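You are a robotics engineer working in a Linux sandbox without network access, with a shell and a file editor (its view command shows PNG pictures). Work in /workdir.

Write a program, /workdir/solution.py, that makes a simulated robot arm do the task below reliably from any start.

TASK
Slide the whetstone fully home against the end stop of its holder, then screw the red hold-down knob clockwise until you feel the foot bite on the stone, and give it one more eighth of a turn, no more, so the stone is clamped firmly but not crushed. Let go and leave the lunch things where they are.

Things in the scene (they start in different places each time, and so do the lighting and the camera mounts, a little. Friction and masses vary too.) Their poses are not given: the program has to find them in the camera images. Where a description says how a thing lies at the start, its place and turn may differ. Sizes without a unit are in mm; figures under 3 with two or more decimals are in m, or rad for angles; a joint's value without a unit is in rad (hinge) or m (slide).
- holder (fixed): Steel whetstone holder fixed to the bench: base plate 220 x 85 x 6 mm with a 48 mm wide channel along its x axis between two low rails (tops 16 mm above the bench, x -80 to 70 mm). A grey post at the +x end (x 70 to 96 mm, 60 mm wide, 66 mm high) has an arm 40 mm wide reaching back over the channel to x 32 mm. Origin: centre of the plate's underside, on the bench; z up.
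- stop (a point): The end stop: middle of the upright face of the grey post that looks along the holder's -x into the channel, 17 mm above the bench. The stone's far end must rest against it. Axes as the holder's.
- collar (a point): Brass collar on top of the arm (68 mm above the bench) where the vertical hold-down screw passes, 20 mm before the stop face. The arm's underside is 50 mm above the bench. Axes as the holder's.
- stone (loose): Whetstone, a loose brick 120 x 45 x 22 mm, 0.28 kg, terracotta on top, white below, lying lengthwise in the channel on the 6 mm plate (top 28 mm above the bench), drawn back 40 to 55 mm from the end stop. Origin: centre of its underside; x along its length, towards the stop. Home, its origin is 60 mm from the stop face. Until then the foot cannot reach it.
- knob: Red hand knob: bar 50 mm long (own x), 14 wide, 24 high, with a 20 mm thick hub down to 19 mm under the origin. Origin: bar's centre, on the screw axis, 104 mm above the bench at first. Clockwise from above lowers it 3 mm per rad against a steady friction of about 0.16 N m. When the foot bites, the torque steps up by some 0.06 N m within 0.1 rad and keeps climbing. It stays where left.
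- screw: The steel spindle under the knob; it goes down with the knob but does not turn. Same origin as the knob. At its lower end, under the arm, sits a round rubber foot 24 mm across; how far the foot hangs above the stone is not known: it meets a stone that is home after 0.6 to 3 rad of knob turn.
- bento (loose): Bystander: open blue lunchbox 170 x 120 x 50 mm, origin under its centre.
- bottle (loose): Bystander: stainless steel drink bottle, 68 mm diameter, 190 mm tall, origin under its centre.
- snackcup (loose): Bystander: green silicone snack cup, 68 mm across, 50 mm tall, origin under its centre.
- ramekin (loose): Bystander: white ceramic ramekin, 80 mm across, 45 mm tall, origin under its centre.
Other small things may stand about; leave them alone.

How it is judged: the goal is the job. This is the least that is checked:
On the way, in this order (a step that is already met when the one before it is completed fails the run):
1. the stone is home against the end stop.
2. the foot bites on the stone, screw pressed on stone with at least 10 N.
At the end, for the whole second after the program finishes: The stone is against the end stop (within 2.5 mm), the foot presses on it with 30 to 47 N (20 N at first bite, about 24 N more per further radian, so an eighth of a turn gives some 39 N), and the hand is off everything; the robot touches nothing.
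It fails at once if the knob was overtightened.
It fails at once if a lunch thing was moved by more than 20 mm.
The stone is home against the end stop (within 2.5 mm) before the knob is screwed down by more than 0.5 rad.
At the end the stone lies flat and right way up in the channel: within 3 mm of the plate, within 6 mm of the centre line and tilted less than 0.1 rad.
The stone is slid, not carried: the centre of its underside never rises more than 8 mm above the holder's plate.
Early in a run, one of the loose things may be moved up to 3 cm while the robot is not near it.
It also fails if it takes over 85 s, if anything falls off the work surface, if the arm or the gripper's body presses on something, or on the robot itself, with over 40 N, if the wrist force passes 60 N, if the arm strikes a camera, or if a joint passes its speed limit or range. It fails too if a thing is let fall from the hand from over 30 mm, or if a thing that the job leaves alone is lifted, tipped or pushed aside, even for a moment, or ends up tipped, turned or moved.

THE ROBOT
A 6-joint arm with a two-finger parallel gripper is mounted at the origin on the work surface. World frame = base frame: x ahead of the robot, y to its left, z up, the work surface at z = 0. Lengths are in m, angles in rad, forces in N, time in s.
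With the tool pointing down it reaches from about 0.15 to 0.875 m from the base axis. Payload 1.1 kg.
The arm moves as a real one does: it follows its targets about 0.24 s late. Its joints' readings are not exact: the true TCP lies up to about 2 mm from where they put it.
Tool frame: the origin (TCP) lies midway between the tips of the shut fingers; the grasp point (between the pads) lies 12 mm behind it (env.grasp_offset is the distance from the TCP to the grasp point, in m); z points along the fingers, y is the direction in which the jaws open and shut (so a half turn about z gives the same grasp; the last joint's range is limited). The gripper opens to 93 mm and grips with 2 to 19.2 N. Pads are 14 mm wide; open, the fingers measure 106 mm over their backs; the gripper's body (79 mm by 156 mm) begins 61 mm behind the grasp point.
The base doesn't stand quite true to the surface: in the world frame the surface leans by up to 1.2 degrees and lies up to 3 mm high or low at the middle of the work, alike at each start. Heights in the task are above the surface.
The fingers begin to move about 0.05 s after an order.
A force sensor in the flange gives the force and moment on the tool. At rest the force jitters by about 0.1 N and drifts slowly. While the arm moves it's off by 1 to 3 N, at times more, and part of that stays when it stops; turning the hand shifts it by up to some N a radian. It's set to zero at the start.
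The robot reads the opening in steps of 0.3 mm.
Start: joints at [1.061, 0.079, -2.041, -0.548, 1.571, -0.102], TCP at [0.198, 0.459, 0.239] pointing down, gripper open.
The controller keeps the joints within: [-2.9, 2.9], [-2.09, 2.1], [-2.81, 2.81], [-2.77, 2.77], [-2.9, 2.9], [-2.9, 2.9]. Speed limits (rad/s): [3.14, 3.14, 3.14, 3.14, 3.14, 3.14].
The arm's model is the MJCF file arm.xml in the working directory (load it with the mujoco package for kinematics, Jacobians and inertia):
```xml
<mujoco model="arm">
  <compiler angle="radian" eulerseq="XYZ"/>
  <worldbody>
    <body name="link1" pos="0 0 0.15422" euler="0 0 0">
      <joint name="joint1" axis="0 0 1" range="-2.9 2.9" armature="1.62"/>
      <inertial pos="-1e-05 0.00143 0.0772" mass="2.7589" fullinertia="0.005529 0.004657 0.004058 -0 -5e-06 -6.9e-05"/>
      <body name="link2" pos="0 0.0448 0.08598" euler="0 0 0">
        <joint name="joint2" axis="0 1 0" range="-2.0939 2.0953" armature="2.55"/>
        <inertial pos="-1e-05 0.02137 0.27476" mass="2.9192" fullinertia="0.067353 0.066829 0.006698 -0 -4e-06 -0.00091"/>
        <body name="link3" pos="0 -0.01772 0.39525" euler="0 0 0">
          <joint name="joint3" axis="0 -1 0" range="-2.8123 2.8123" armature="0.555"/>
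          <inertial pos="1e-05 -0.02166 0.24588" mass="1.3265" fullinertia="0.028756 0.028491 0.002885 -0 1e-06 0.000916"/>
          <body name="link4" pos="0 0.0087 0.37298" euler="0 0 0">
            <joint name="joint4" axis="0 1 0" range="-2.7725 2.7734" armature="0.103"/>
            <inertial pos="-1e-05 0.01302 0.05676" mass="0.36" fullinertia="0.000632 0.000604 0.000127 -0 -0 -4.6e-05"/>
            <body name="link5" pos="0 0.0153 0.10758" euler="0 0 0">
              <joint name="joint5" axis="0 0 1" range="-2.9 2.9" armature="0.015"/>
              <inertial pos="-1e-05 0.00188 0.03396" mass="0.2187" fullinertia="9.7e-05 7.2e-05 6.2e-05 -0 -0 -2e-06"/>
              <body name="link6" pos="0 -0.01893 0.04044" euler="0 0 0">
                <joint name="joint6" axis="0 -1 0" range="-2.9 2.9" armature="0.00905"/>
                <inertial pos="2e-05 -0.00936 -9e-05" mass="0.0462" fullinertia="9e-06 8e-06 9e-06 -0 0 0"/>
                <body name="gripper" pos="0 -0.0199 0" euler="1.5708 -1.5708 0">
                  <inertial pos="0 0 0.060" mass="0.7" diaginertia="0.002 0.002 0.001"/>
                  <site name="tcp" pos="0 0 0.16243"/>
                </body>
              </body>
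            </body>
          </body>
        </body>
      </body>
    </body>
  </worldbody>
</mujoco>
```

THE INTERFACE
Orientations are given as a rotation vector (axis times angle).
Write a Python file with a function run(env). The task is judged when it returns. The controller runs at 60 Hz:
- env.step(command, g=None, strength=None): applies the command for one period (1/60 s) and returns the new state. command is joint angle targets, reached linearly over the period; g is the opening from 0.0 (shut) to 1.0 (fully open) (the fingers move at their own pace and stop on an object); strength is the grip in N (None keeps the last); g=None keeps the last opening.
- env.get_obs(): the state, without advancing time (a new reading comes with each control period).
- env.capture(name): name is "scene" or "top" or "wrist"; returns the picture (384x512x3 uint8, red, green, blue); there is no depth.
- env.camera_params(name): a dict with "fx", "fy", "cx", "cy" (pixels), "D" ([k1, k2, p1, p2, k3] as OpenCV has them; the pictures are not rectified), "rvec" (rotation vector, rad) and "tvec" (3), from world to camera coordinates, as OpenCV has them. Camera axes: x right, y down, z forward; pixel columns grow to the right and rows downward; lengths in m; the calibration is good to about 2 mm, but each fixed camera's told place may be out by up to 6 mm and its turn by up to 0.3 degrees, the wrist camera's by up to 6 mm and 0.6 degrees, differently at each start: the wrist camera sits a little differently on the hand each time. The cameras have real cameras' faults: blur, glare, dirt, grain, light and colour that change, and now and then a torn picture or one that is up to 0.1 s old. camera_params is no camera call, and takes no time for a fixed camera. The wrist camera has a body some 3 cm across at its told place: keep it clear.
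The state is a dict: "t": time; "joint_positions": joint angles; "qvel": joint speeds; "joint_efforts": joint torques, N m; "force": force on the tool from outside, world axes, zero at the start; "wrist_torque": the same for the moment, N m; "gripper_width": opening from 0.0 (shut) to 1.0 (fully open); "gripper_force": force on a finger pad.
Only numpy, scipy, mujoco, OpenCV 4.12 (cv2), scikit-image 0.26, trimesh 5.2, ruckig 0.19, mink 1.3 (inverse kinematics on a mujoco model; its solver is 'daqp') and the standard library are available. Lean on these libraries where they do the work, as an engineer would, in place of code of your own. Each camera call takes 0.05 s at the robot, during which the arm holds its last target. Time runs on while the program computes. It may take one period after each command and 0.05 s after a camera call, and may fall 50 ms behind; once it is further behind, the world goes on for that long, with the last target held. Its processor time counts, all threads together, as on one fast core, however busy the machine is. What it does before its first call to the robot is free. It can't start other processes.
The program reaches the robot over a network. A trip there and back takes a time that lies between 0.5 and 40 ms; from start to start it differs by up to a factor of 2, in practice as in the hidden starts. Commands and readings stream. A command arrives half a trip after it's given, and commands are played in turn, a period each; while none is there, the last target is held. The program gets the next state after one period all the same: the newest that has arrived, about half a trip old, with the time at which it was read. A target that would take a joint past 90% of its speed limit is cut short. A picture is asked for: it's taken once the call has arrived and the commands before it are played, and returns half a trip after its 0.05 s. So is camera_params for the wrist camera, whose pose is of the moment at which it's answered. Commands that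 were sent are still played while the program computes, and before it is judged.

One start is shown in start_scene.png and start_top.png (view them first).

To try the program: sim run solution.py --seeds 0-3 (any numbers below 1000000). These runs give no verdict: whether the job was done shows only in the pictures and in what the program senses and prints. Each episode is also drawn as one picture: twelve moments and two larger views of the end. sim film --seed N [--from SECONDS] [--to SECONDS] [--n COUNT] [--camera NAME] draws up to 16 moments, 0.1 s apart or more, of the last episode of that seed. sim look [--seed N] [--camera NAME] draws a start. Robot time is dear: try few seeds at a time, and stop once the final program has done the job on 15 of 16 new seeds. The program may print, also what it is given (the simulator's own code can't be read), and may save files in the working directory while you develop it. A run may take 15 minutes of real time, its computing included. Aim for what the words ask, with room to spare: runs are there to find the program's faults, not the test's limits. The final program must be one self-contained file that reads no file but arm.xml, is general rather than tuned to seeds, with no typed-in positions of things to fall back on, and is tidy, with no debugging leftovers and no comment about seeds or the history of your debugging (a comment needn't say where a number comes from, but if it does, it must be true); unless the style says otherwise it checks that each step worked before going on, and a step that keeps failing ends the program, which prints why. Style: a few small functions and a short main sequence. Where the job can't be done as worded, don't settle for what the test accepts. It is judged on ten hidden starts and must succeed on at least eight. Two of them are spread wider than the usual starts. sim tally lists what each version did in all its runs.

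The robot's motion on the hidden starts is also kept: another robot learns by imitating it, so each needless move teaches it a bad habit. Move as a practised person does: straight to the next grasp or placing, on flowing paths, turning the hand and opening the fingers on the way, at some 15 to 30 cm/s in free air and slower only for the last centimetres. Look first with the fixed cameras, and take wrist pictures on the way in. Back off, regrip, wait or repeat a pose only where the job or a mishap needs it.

View /workdir/start_scene.png

View /workdir/start_top.png

```bash
cd /workdir; ls -la; cat arm.xml | head -5; sim --help; sim run --help; sim look --help; sim film --help; nproc
```

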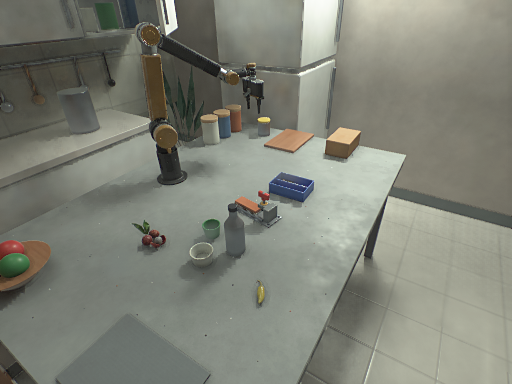

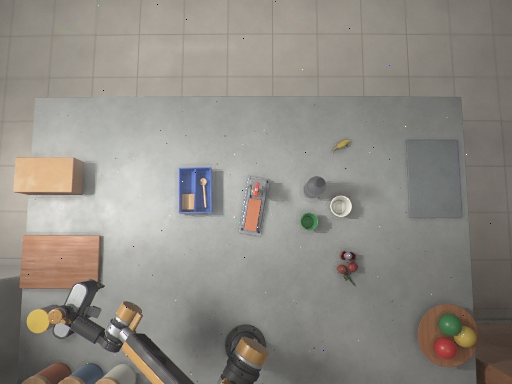

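```text
total 464
drwxr-xr-x  3 agent agent   4096 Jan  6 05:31 .
drwxr-xr-x 23 root  root    4096 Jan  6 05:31 ..
-rw-r--r--  1 agent agent   2072 Jan  1  1970 arm.xml
drwxr-xr-x  2 agent agent   4096 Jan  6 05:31 pics
-rw-r--r--  1 agent agent 232885 Jan  1  1970 start_scene.png
-rw-r--r--  1 agent agent 224093 Jan  1  1970 start_top.png
<mujoco model="arm">
  <compiler angle="radian" eulerseq="XYZ"/>
  <worldbody>
    <body name="link1" pos="0 0 0.15422" euler="0 0 0">
      <joint name="joint1" axis="0 0 1" range="-2.9 2.9" armature="1.62"/>
usage: sim [-h] {run,look,film,tally} ...

positional arguments:
  {run,look,film,tally}

options:
  -h, --help            show this help message and exit
usage: sim run [-h] [--seeds SEEDS] [--film] program

positional arguments:
  program

options:
  -h, --help     show this help message and exit
  --seeds SEEDS
  --film
usage: sim look [-h] [--seed SEED] [--camera CAMERA]

options:
  -h, --help       show this help message and exit
  --seed SEED
  --camera CAMERA
usage: sim film [-h] [--seed SEED] [--from START] [--to STOP] [--n N]
                [--camera CAMERA]

options:
  -h, --help       show this help message and exit
  --seed SEED
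  --from START
  --to STOP
  --n N
  --camera CAMERA
4
```

```bash
cd /workdir; for s in 0 1 2 3 4 5 6 7; do sim look --seed $s --camera top; done; sim look --seed 0 --camera wrist; sim look --seed 1; ls pics
```

```text
picture: /workdir/pics/look_1.png
picture: /workdir/pics/look_2.png
picture: /workdir/pics/look_3.png
picture: /workdir/pics/look_4.png
picture: /workdir/pics/look_5.png
picture: /workdir/pics/look_6.png
picture: /workdir/pics/look_7.png
picture: /workdir/pics/look_8.png
picture: /workdir/pics/look_9.png
picture: /workdir/pics/look_10.png
look_1.png
look_10.png
look_2.png
look_3.png
look_4.png
look_5.png
look_6.png
look_7.png
look_8.png
look_9.png
```

```bash
cd /workdir; python -c "
import cv2,numpy as np
I=[cv2.imread(f'pics/look_{i}.png') for i in range(1,11)]
print([i.shape for i in I])
J=[cv2.resize(i,(512,384)) for i in I[:9]]
cv2.imwrite('m.png',np.vstack([np.hstack(J[k:k+3]) for k in (0,3,6)]))"
```

View /workdir/m.png

```text
[(384, 512, 3), (384, 512, 3), (384, 512, 3), (384, 512, 3), (384, 512, 3), (384, 512, 3), (384, 512, 3), (384, 512, 3), (384, 512, 3), (384, 512, 3)]
```

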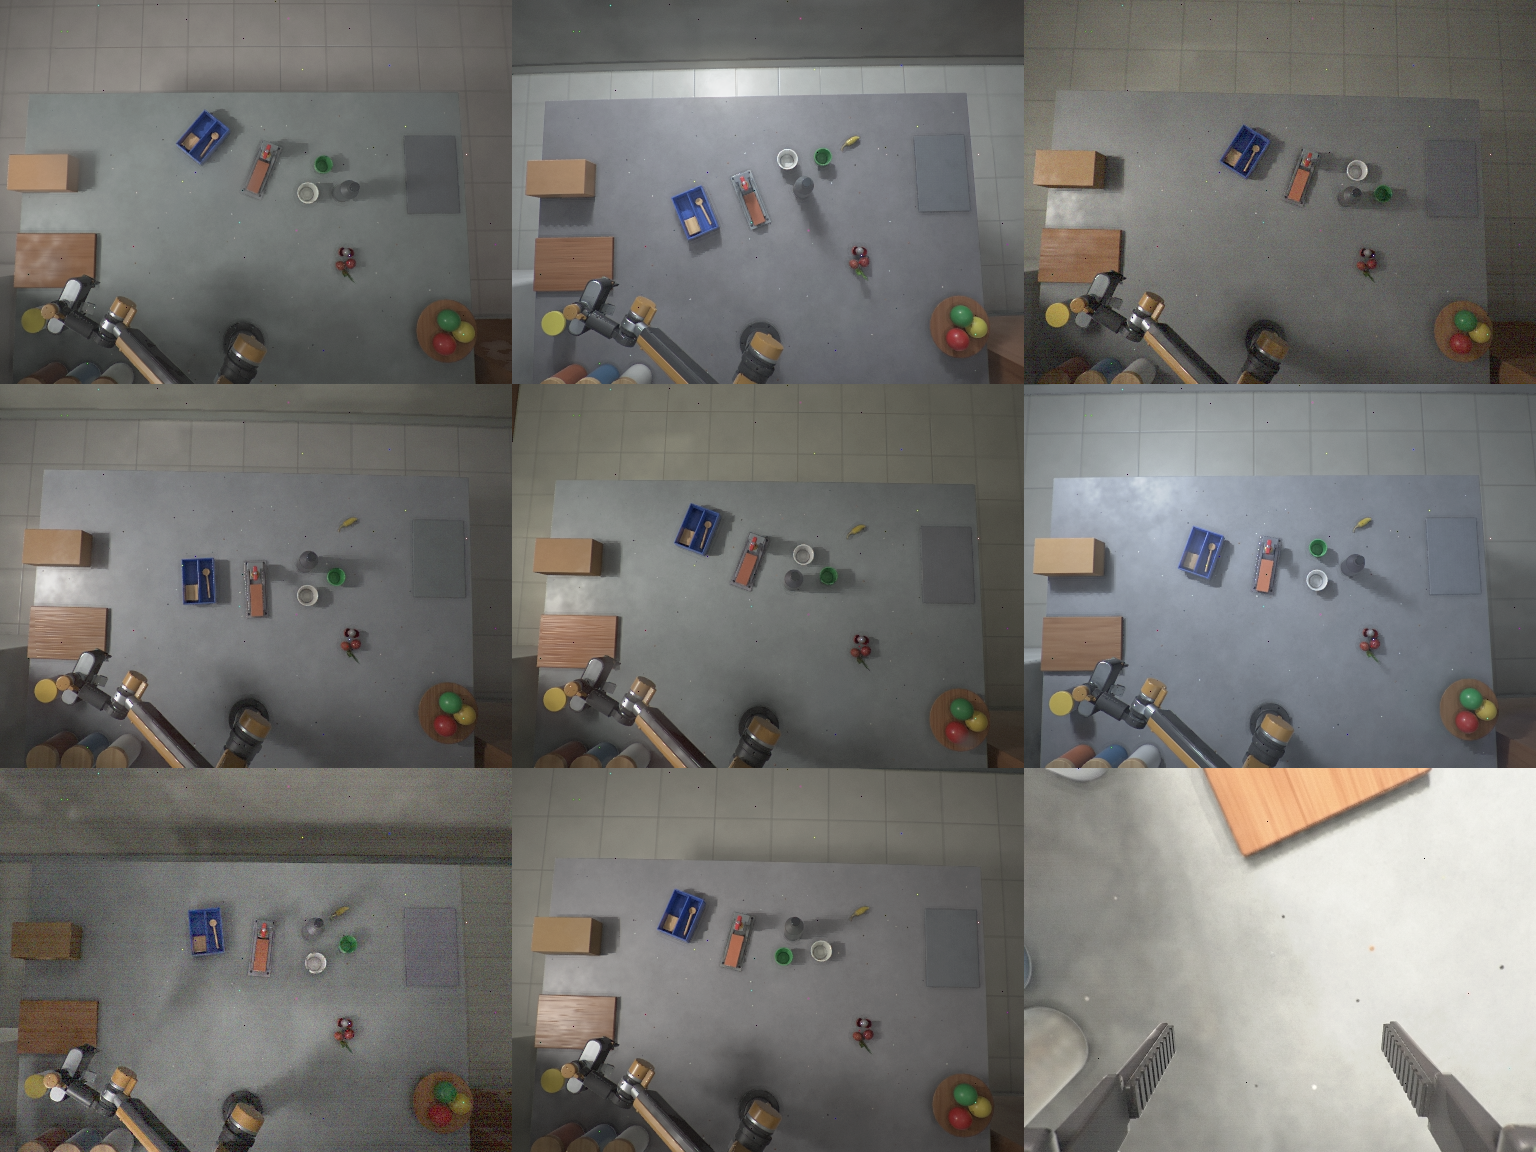

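```bash
cd /workdir; mkdir -p d; cat > probe.py <<'E'
import numpy as np, pickle, time
def run(env):
    o=env.get_obs(); print(o, env.grasp_offset)
    d={'obs':o}
    for n in ('top','scene','wrist'):
        d[n]=(env.capture(n),env.camera_params(n)); print(n,d[n][1], env.get_obs()['t'])
    pickle.dump(d,open('d/p0.pkl','wb'))
E
sim run probe.py --seeds 0
python -c "
import cv2,numpy as np
C=[(262,168),(238,200),(278,176),(256,204),(237,176),(242,180),(261,180),(226,172)]
J=[cv2.resize(cv2.imread(f'pics/look_{i+1}.png')[y-40:y+40,x-40:x+40],None,fx=5,fy=5,interpolation=cv2.INTER_CUBIC) for i,(x,y) in enumerate(C)]
cv2.imwrite('m.png',np.vstack([np.hstack(J[k:k+4]) for k in (0,4)]))"
```

View /workdir/m.png

```text
seed 0: ran (1.56 s)
  peaks (forces smoothed over 0.04 s; joint_speed as a share of its limit): {'wrist_N': 0.05, 'joint_speed': 0.0}
  printed:
    {'t': 0.0, 'joint_positions': array([ 1.06069486,  0.0788464 , -2.04055898, -0.54762988,  1.5707963 ,
           -0.10230293]), 'qvel': array([ 0.00072855, -0.00394899, -0.0019054 , -0.0008782 , -0.00146207,
           -0.00016922]), 'joint_efforts': array([ 9.22849775e-02, -1.25598752e+01,  9.50503658e+00, -1.67030581e+00,
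            6.75327897e-04,  6.92422926e-03]), 'force': array([0., 0., 0.]), 'wrist_torque': array([-5.71419150e-05, -8.04005000e-04,  4.86350986e-04]), 'gripper_force': 0.0, 'gripper_width': 1.001073883161512} 0.0115
    top {'fx': 370.49066666666664, 'fy': 370.3306666666667, 'cx': 255.6653333333333, 'cy': 195.94799999999998, 'D': array([-7.390e-03, -5.318e-02, -5.800e-04,  2.000e-05,  3.621e-02]), 'rvec': array([ 2.14903448, -2.16582376,  0.11820573]), 'tvec': array([-0.04166352,  0.53902578,  1.34415592])} 0.0667
    scene {'fx': 294.14399999999995, 'fy': 294.14399999999995, 'cx': 255.5, 'cy': 191.5, 'D': array([0., 0., 0., 0., 0.]), 'rvec': array([ 2.09279416,  0.63589363, -0.31544195]), 'tvec': array([-0.41859207, -0.11275643,  1.48746181])} 0.15
    wrist {'fx': 345.648, 'fy': 345.208, 'cx': 257.012, 'cy': 194.036, 'D': array([-0.05527,  0.06271, -0.00089,  0.00088, -0.02046]), 'rvec': array([-2.81089341,  0.58004903,  0.0786404 ]), 'tvec': array([-0.00299492,  0.44453872,  0.5206985 ])} 0.25
1 run
```

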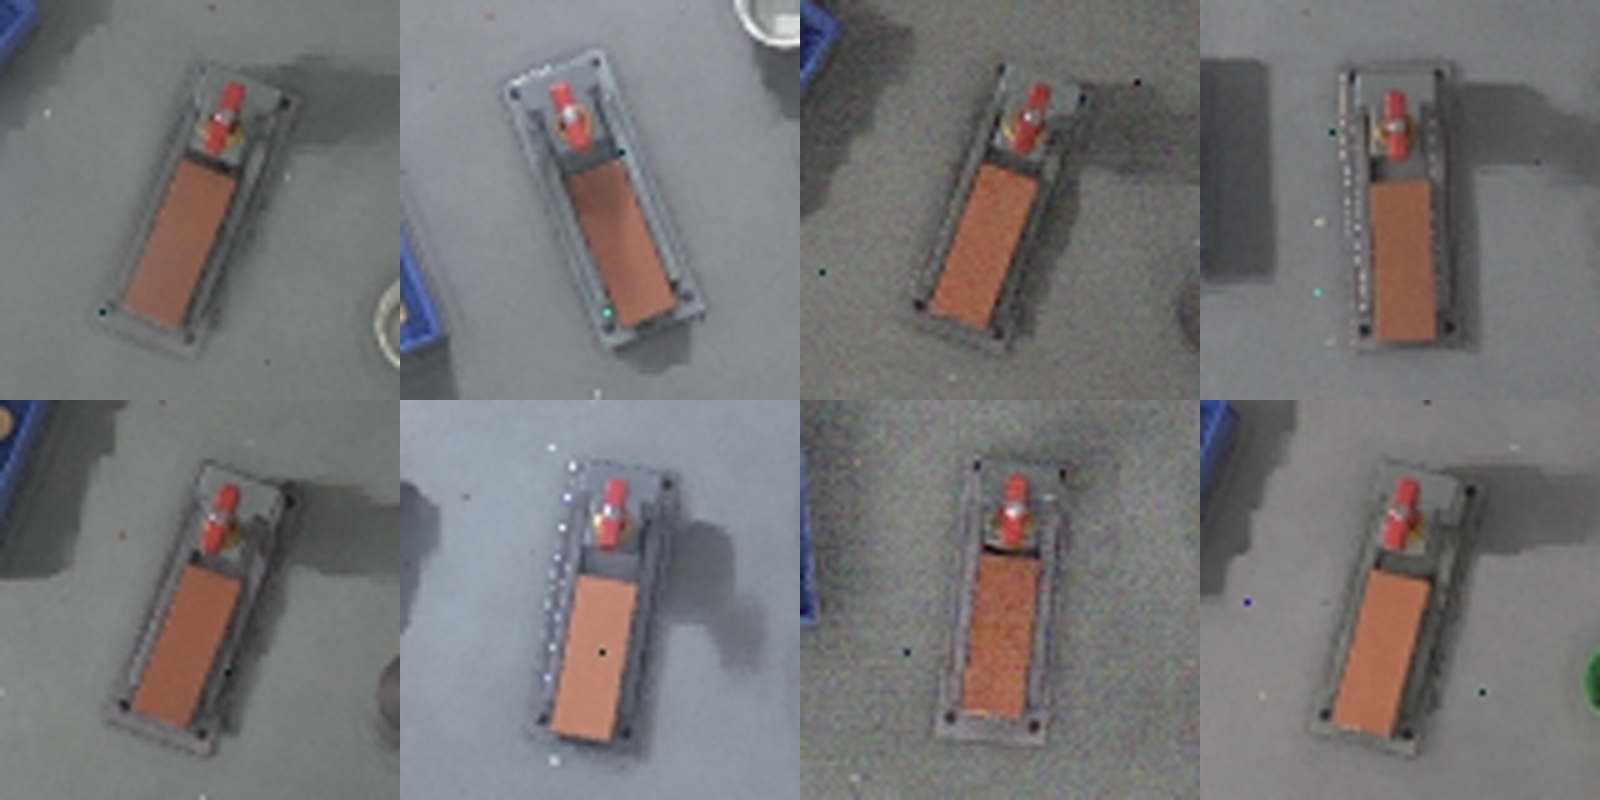

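```bash
cd /workdir; cat > g.py <<'E'
import numpy as np,pickle,mujoco,cv2
np.set_printoptions(precision=4,suppress=True)
d=pickle.load(open('d/p0.pkl','rb'))
m=mujoco.MjModel.from_xml_path('arm.xml');D=mujoco.MjData(m)
def fk(q):
    D.qpos[:]=q;mujoco.mj_kinematics(m,D);return D.site_xpos[0].copy(),D.site_xmat[0].reshape(3,3).copy()
p,R=fk(d['obs']['joint_positions']);print(p,R)
for n in ('top','scene','wrist'):
    c=d[n][1];Rc=cv2.Rodrigues(c['rvec'])[0];pc=-Rc.T@c['tvec'];print(n,pc,Rc.T)
print(R.T@(pc-p),R.T@Rc.T)
for q6 in (-1,0,1): print(fk([0,0.3,-1.8,-0.53,1.571,q6]))
E
python g.py
```

```text
[0.1982 0.4588 0.2383] [[ 0.3966  0.918  -0.0005]
 [ 0.918  -0.3966 -0.0009]
 [-0.001  -0.0001 -1.    ]]
top [ 0.3779 -0.0558  1.3975] [[-0.0073 -0.9931  0.1169]
 [-0.9999  0.0082  0.0072]
 [-0.0081 -0.1168 -0.9931]]
scene [ 1.0503 -0.8554  0.7521] [[ 0.8353  0.3205 -0.4468]
 [ 0.5496 -0.4643  0.6945]
 [ 0.0151 -0.8257 -0.5639]]
wrist [0.2277 0.5221 0.3799] [[ 0.9184 -0.3811 -0.1066]
 [-0.3957 -0.8835 -0.2506]
 [ 0.0013  0.2724 -0.9622]]
[ 0.0696  0.002  -0.1417] [[ 0.001  -0.9625 -0.2714]
 [ 1.      0.0006  0.0016]
 [-0.0014 -0.2714  0.9625]]
(array([0.5869, 0.0511, 0.2284]), array([[ 0.5403,  0.8415,  0.0008],
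       [ 0.8415, -0.5403,  0.0002],
       [ 0.0006,  0.0006, -1.    ]]))
(array([0.5869, 0.0511, 0.2284]), array([[ 1.    , -0.    ,  0.0008],
       [-0.    , -1.    ,  0.0002],
       [ 0.0008, -0.0002, -1.    ]]))
(array([0.5869, 0.0511, 0.2284]), array([[ 0.5403, -0.8415,  0.0008],
       [-0.8415, -0.5403,  0.0002],
       [ 0.0003, -0.0008, -1.    ]]))
```

```bash
cd /workdir; cat > base.py <<'E'
import cv2
import mink
import mujoco
import numpy as np
from ruckig import InputParameter, Ruckig, Trajectory
from scipy.optimize import least_squares
from scipy.spatial.transform import Rotation

cv2.setNumThreads(1)
DT = 1 / 60

def tool_rotation(yaw, lean):
    return Rotation.from_euler("ZX", [yaw, np.pi + lean]).as_matrix()

def ramp(length, speed, accel):
    goal, curve = InputParameter(1), Trajectory(1)
    goal.target_position, goal.max_velocity = [length], [speed]
    goal.max_acceleration, goal.max_jerk = [accel], [10 * accel]
    Ruckig(1).calculate(goal, curve)
    return np.array([curve.at_time(t)[0][0] for t in np.arange(DT, curve.duration + DT, DT)]) / length

class Arm:
    def __init__(self, env):
        self.env = env
        self.model = mujoco.MjModel.from_xml_path("arm.xml")
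        self.data = mujoco.MjData(self.model)
        self.config = mink.Configuration(self.model)
        self.task = mink.FrameTask("tcp", "site", 1.0, 0.3)
        self.obs = env.get_obs()
        self.config.update(self.obs["joint_positions"])
        p, R = self.tcp()
        self.pose = np.r_[p, np.arctan2(R[1, 0], R[0, 0]), 0.0]
        self.log=[]
    def tcp(self):
        self.data.qpos[:] = self.obs["joint_positions"]
        mujoco.mj_kinematics(self.model, self.data)
        return self.data.site_xpos[0].copy(), self.data.site_xmat[0].reshape(3, 3).copy()
    def step(self, pose, g=None, strength=None):
        self.pose = np.array(pose)
        self.task.set_target(mink.SE3.from_rotation_and_translation(mink.SO3.from_matrix(tool_rotation(*pose[3:])), self.pose[:3]))
        self.config.integrate_inplace(mink.solve_ik(self.config, [self.task], DT, "daqp", 1e-8), DT)
        self.obs = self.env.step(self.config.q, g, strength)
        self.log.append(dict(self.obs,cmd=self.pose.copy(),qc=self.config.q.copy(),tcp=self.tcp()))
    def move(self,goal,speed=0.28,g=None):
        start=self.pose.copy(); d=np.array(goal)-start
        for s in ramp(max(np.linalg.norm(d[:3]),0.15*np.abs(d[3:]).max()),speed,0.9): self.step(start+s*d,g)
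    def hold(self,T,g=None,strength=None):
        for _ in range(int(T/DT)): self.step(self.pose,g,strength)

def rays(cam, pixels):
    R = cv2.Rodrigues(cam["rvec"])[0]
    K = np.array([[cam["fx"], 0, cam["cx"]], [0, cam["fy"], cam["cy"]], [0, 0, 1]])
    n = cv2.undistortPoints(np.float64(pixels).reshape(-1, 1, 2), K, cam["D"])[:, 0]
    return -R.T @ cam["tvec"], np.c_[n, np.ones(len(n))] @ R
def on_plane(cam,pixels,z):
    o,d=rays(cam,pixels); return o+d*((z-o[2])/d[:,2:])
def redness(img):
    f=img.astype(np.float32); return (f[...,0]-f[...,1])/(f.sum(2)+30)
def coarse(img,cam):
    r=cv2.medianBlur(redness(img),3); r-=np.median(r)
    m=cv2.morphologyEx((r>0.06).astype(np.uint8),cv2.MORPH_OPEN,cv2.getStructuringElement(cv2.MORPH_ELLIPSE,(7,7)))
    best=None
    for c in cv2.findContours(m,cv2.RETR_EXTERNAL,cv2.CHAIN_APPROX_NONE)[0]:
        P=on_plane(cam,c,0.028)[:,:2]
        ctr,(a,b),ang=cv2.minAreaRect(np.float32(P))
        if a<b: a,b,ang=b,a,ang+90
        e=abs(a-.12)+2*abs(b-.045)
        if best is None or e<best[0]: best=(e,np.array(ctr),(np.radians(ang)+np.pi/2)%np.pi-np.pi/2)
    return best
E
cat base.py > probe.py; cat >> probe.py <<'E'
import pickle,time
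def run(env):
    a=Arm(env); S={}
    def snap(k,n='wrist'):
        img=env.capture(n); cam=env.camera_params(n); a.obs=env.get_obs(); S[k]=(img,cam,a.tcp(),a.obs)
    snap('top','top'); snap('start')
    e,c,h=coarse(*S['top'][:2]); print(e,c,h)
    ux=np.array([np.cos(h),np.sin(h)]);uy=np.array([-ux[1],ux[0]])
    P=lambda x,y,z,yaw,lean=0:np.r_[c+(x+.0375)*ux+y*uy,z,h+yaw,lean]
    a.move(P(-.09,.02,.17,np.pi/2),g=0); a.hold(.6); snap('v1')
    a.move(P(-.115,0,.09,np.pi/2,-.25)); a.hold(.6); snap('v2')
    a.move(P(-.05,0,.16,np.pi/2),g=.8)
    a.move(P(.05,0,.15,np.pi/2)); a.hold(.6); snap('v3')
    a.move(P(.05,0,.135,np.pi/2)); a.hold(.6); snap('v4')
    a.move(P(.05,0,.135,0),.2); a.hold(.6); snap('v5')
    a.move(P(.05,0,.135,-2.2),.12); a.hold(.6); snap('v6')
    pickle.dump((S,a.log),open('d/p1_%d.pkl'%(c[0]*1000),'wb'))
E
sim run probe.py --seeds 0; ls d pics
```

```text
seed 0: ran (15.5 s)
  peaks (forces smoothed over 0.04 s; joint_speed as a share of its limit): {'wrist_N': 0.7, 'joint_speed': 0.46}
  printed:
    0.008190386891365059 [ 0.61448461 -0.05437642] -0.3857201349041173
seed 0 drawn, picture: /workdir/pics/film_2_0.png
1 run
d:
p0.pkl
p1_614.pkl

pics:
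film_2_0.png
look_1.png
look_10.png
look_2.png
look_3.png
look_4.png
look_5.png
look_6.png
look_7.png
look_8.png
look_9.png
```

```bash
cd /workdir; cat > g.py <<'E'
import numpy as np,pickle,cv2
np.set_printoptions(precision=4,suppress=True,linewidth=200)
S,L=pickle.load(open('d/p1_614.pkl','rb'))
I=[]
for k in 'start v1 v2 v3 v4 v5 v6'.split():
    img,c,(p,R),o=S[k];Rc=cv2.Rodrigues(c['rvec'])[0];pc=-Rc.T@c['tvec']
    print(k,p,R.T@(pc-p)*1000,cv2.Rodrigues(R.T@Rc.T)[0].ravel(),o['force'],o['wrist_torque'],o['gripper_width']);I.append(img[...,::-1])
cv2.imwrite('m.png',np.vstack([np.hstack(I[1:4]),np.hstack(I[4:7])]))
cv2.imwrite('m2.png',cv2.resize(I[3],None,fx=3,fy=3,interpolation=cv2.INTER_CUBIC))
import matplotlib; matplotlib.use('Agg'); import matplotlib.pyplot as plt
t=[l['t'] for l in L];f,a=plt.subplots(4,figsize=(14,12))
a[0].plot(t,[l['force'] for l in L]);a[1].plot(t,[l['wrist_torque'] for l in L]);a[2].plot(t,[l['tcp'][0]-l['cmd'][:3] for l in L]);a[3].plot(t,[l['joint_efforts'][5] for l in L]);plt.savefig('p.png')
E
python g.py
```

View /workdir/m.png

View /workdir/pics/film_2_0.png

```text
start [0.1982 0.4588 0.2384] [  69.6298    1.9645 -141.5964] [-0.2171 -0.2147  1.5592] [ 0.0624  0.046  -0.0048] [-0.006   0.005  -0.0003] 1.001073883161512
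v1 [ 0.5733 -0.0159  0.1701] [  69.6385    1.9547 -141.6017] [-0.2171 -0.2147  1.5592] [-0.5263  0.4008  0.0302] [ 0.0139  0.0122 -0.0032] 0.006786941580756014
v2 [ 0.5429 -0.0256  0.0903] [  69.6298    1.9653 -141.5968] [-0.2171 -0.2147  1.5592] [ 0.0528  0.0315 -0.1925] [0.0559 0.1112 0.0019] 0.006786941580756014
v3 [ 0.6954 -0.0872  0.1501] [  69.6312    1.9563 -141.6029] [-0.2171 -0.2147  1.5592] [-0.9217  0.5749 -0.0817] [0.0115 0.031  0.003 ] 0.8008591065292096
v4 [ 0.6956 -0.0873  0.1351] [  69.6307    1.9661 -141.6037] [-0.2171 -0.2147  1.5592] [0.0932 0.2708 0.2142] [ 0.008  -0.0022 -0.0166] 0.8008591065292096
v5 [ 0.6956 -0.0873  0.135 ] [  69.6289    1.9652 -141.5969] [-0.2171 -0.2147  1.5592] [ 4.0267 -5.3908  0.4214] [-0.1957 -0.1343 -0.0705] 0.8008591065292096
v6 [ 0.6956 -0.0873  0.135 ] [  69.6304    1.9623 -141.5975] [-0.2171 -0.2147  1.5592] [-4.5649 -8.1071  0.3401] [-0.2917  0.1648 -0.0557] 0.8008591065292096
Traceback (most recent call last):
  File "/workdir/g.py", line 10, in <module>
    import matplotlib; matplotlib.use('Agg'); import matplotlib.pyplot as plt
    ^^^^^^^^^^^^^^^^^
ModuleNotFoundError: No module named 'matplotlib'
```

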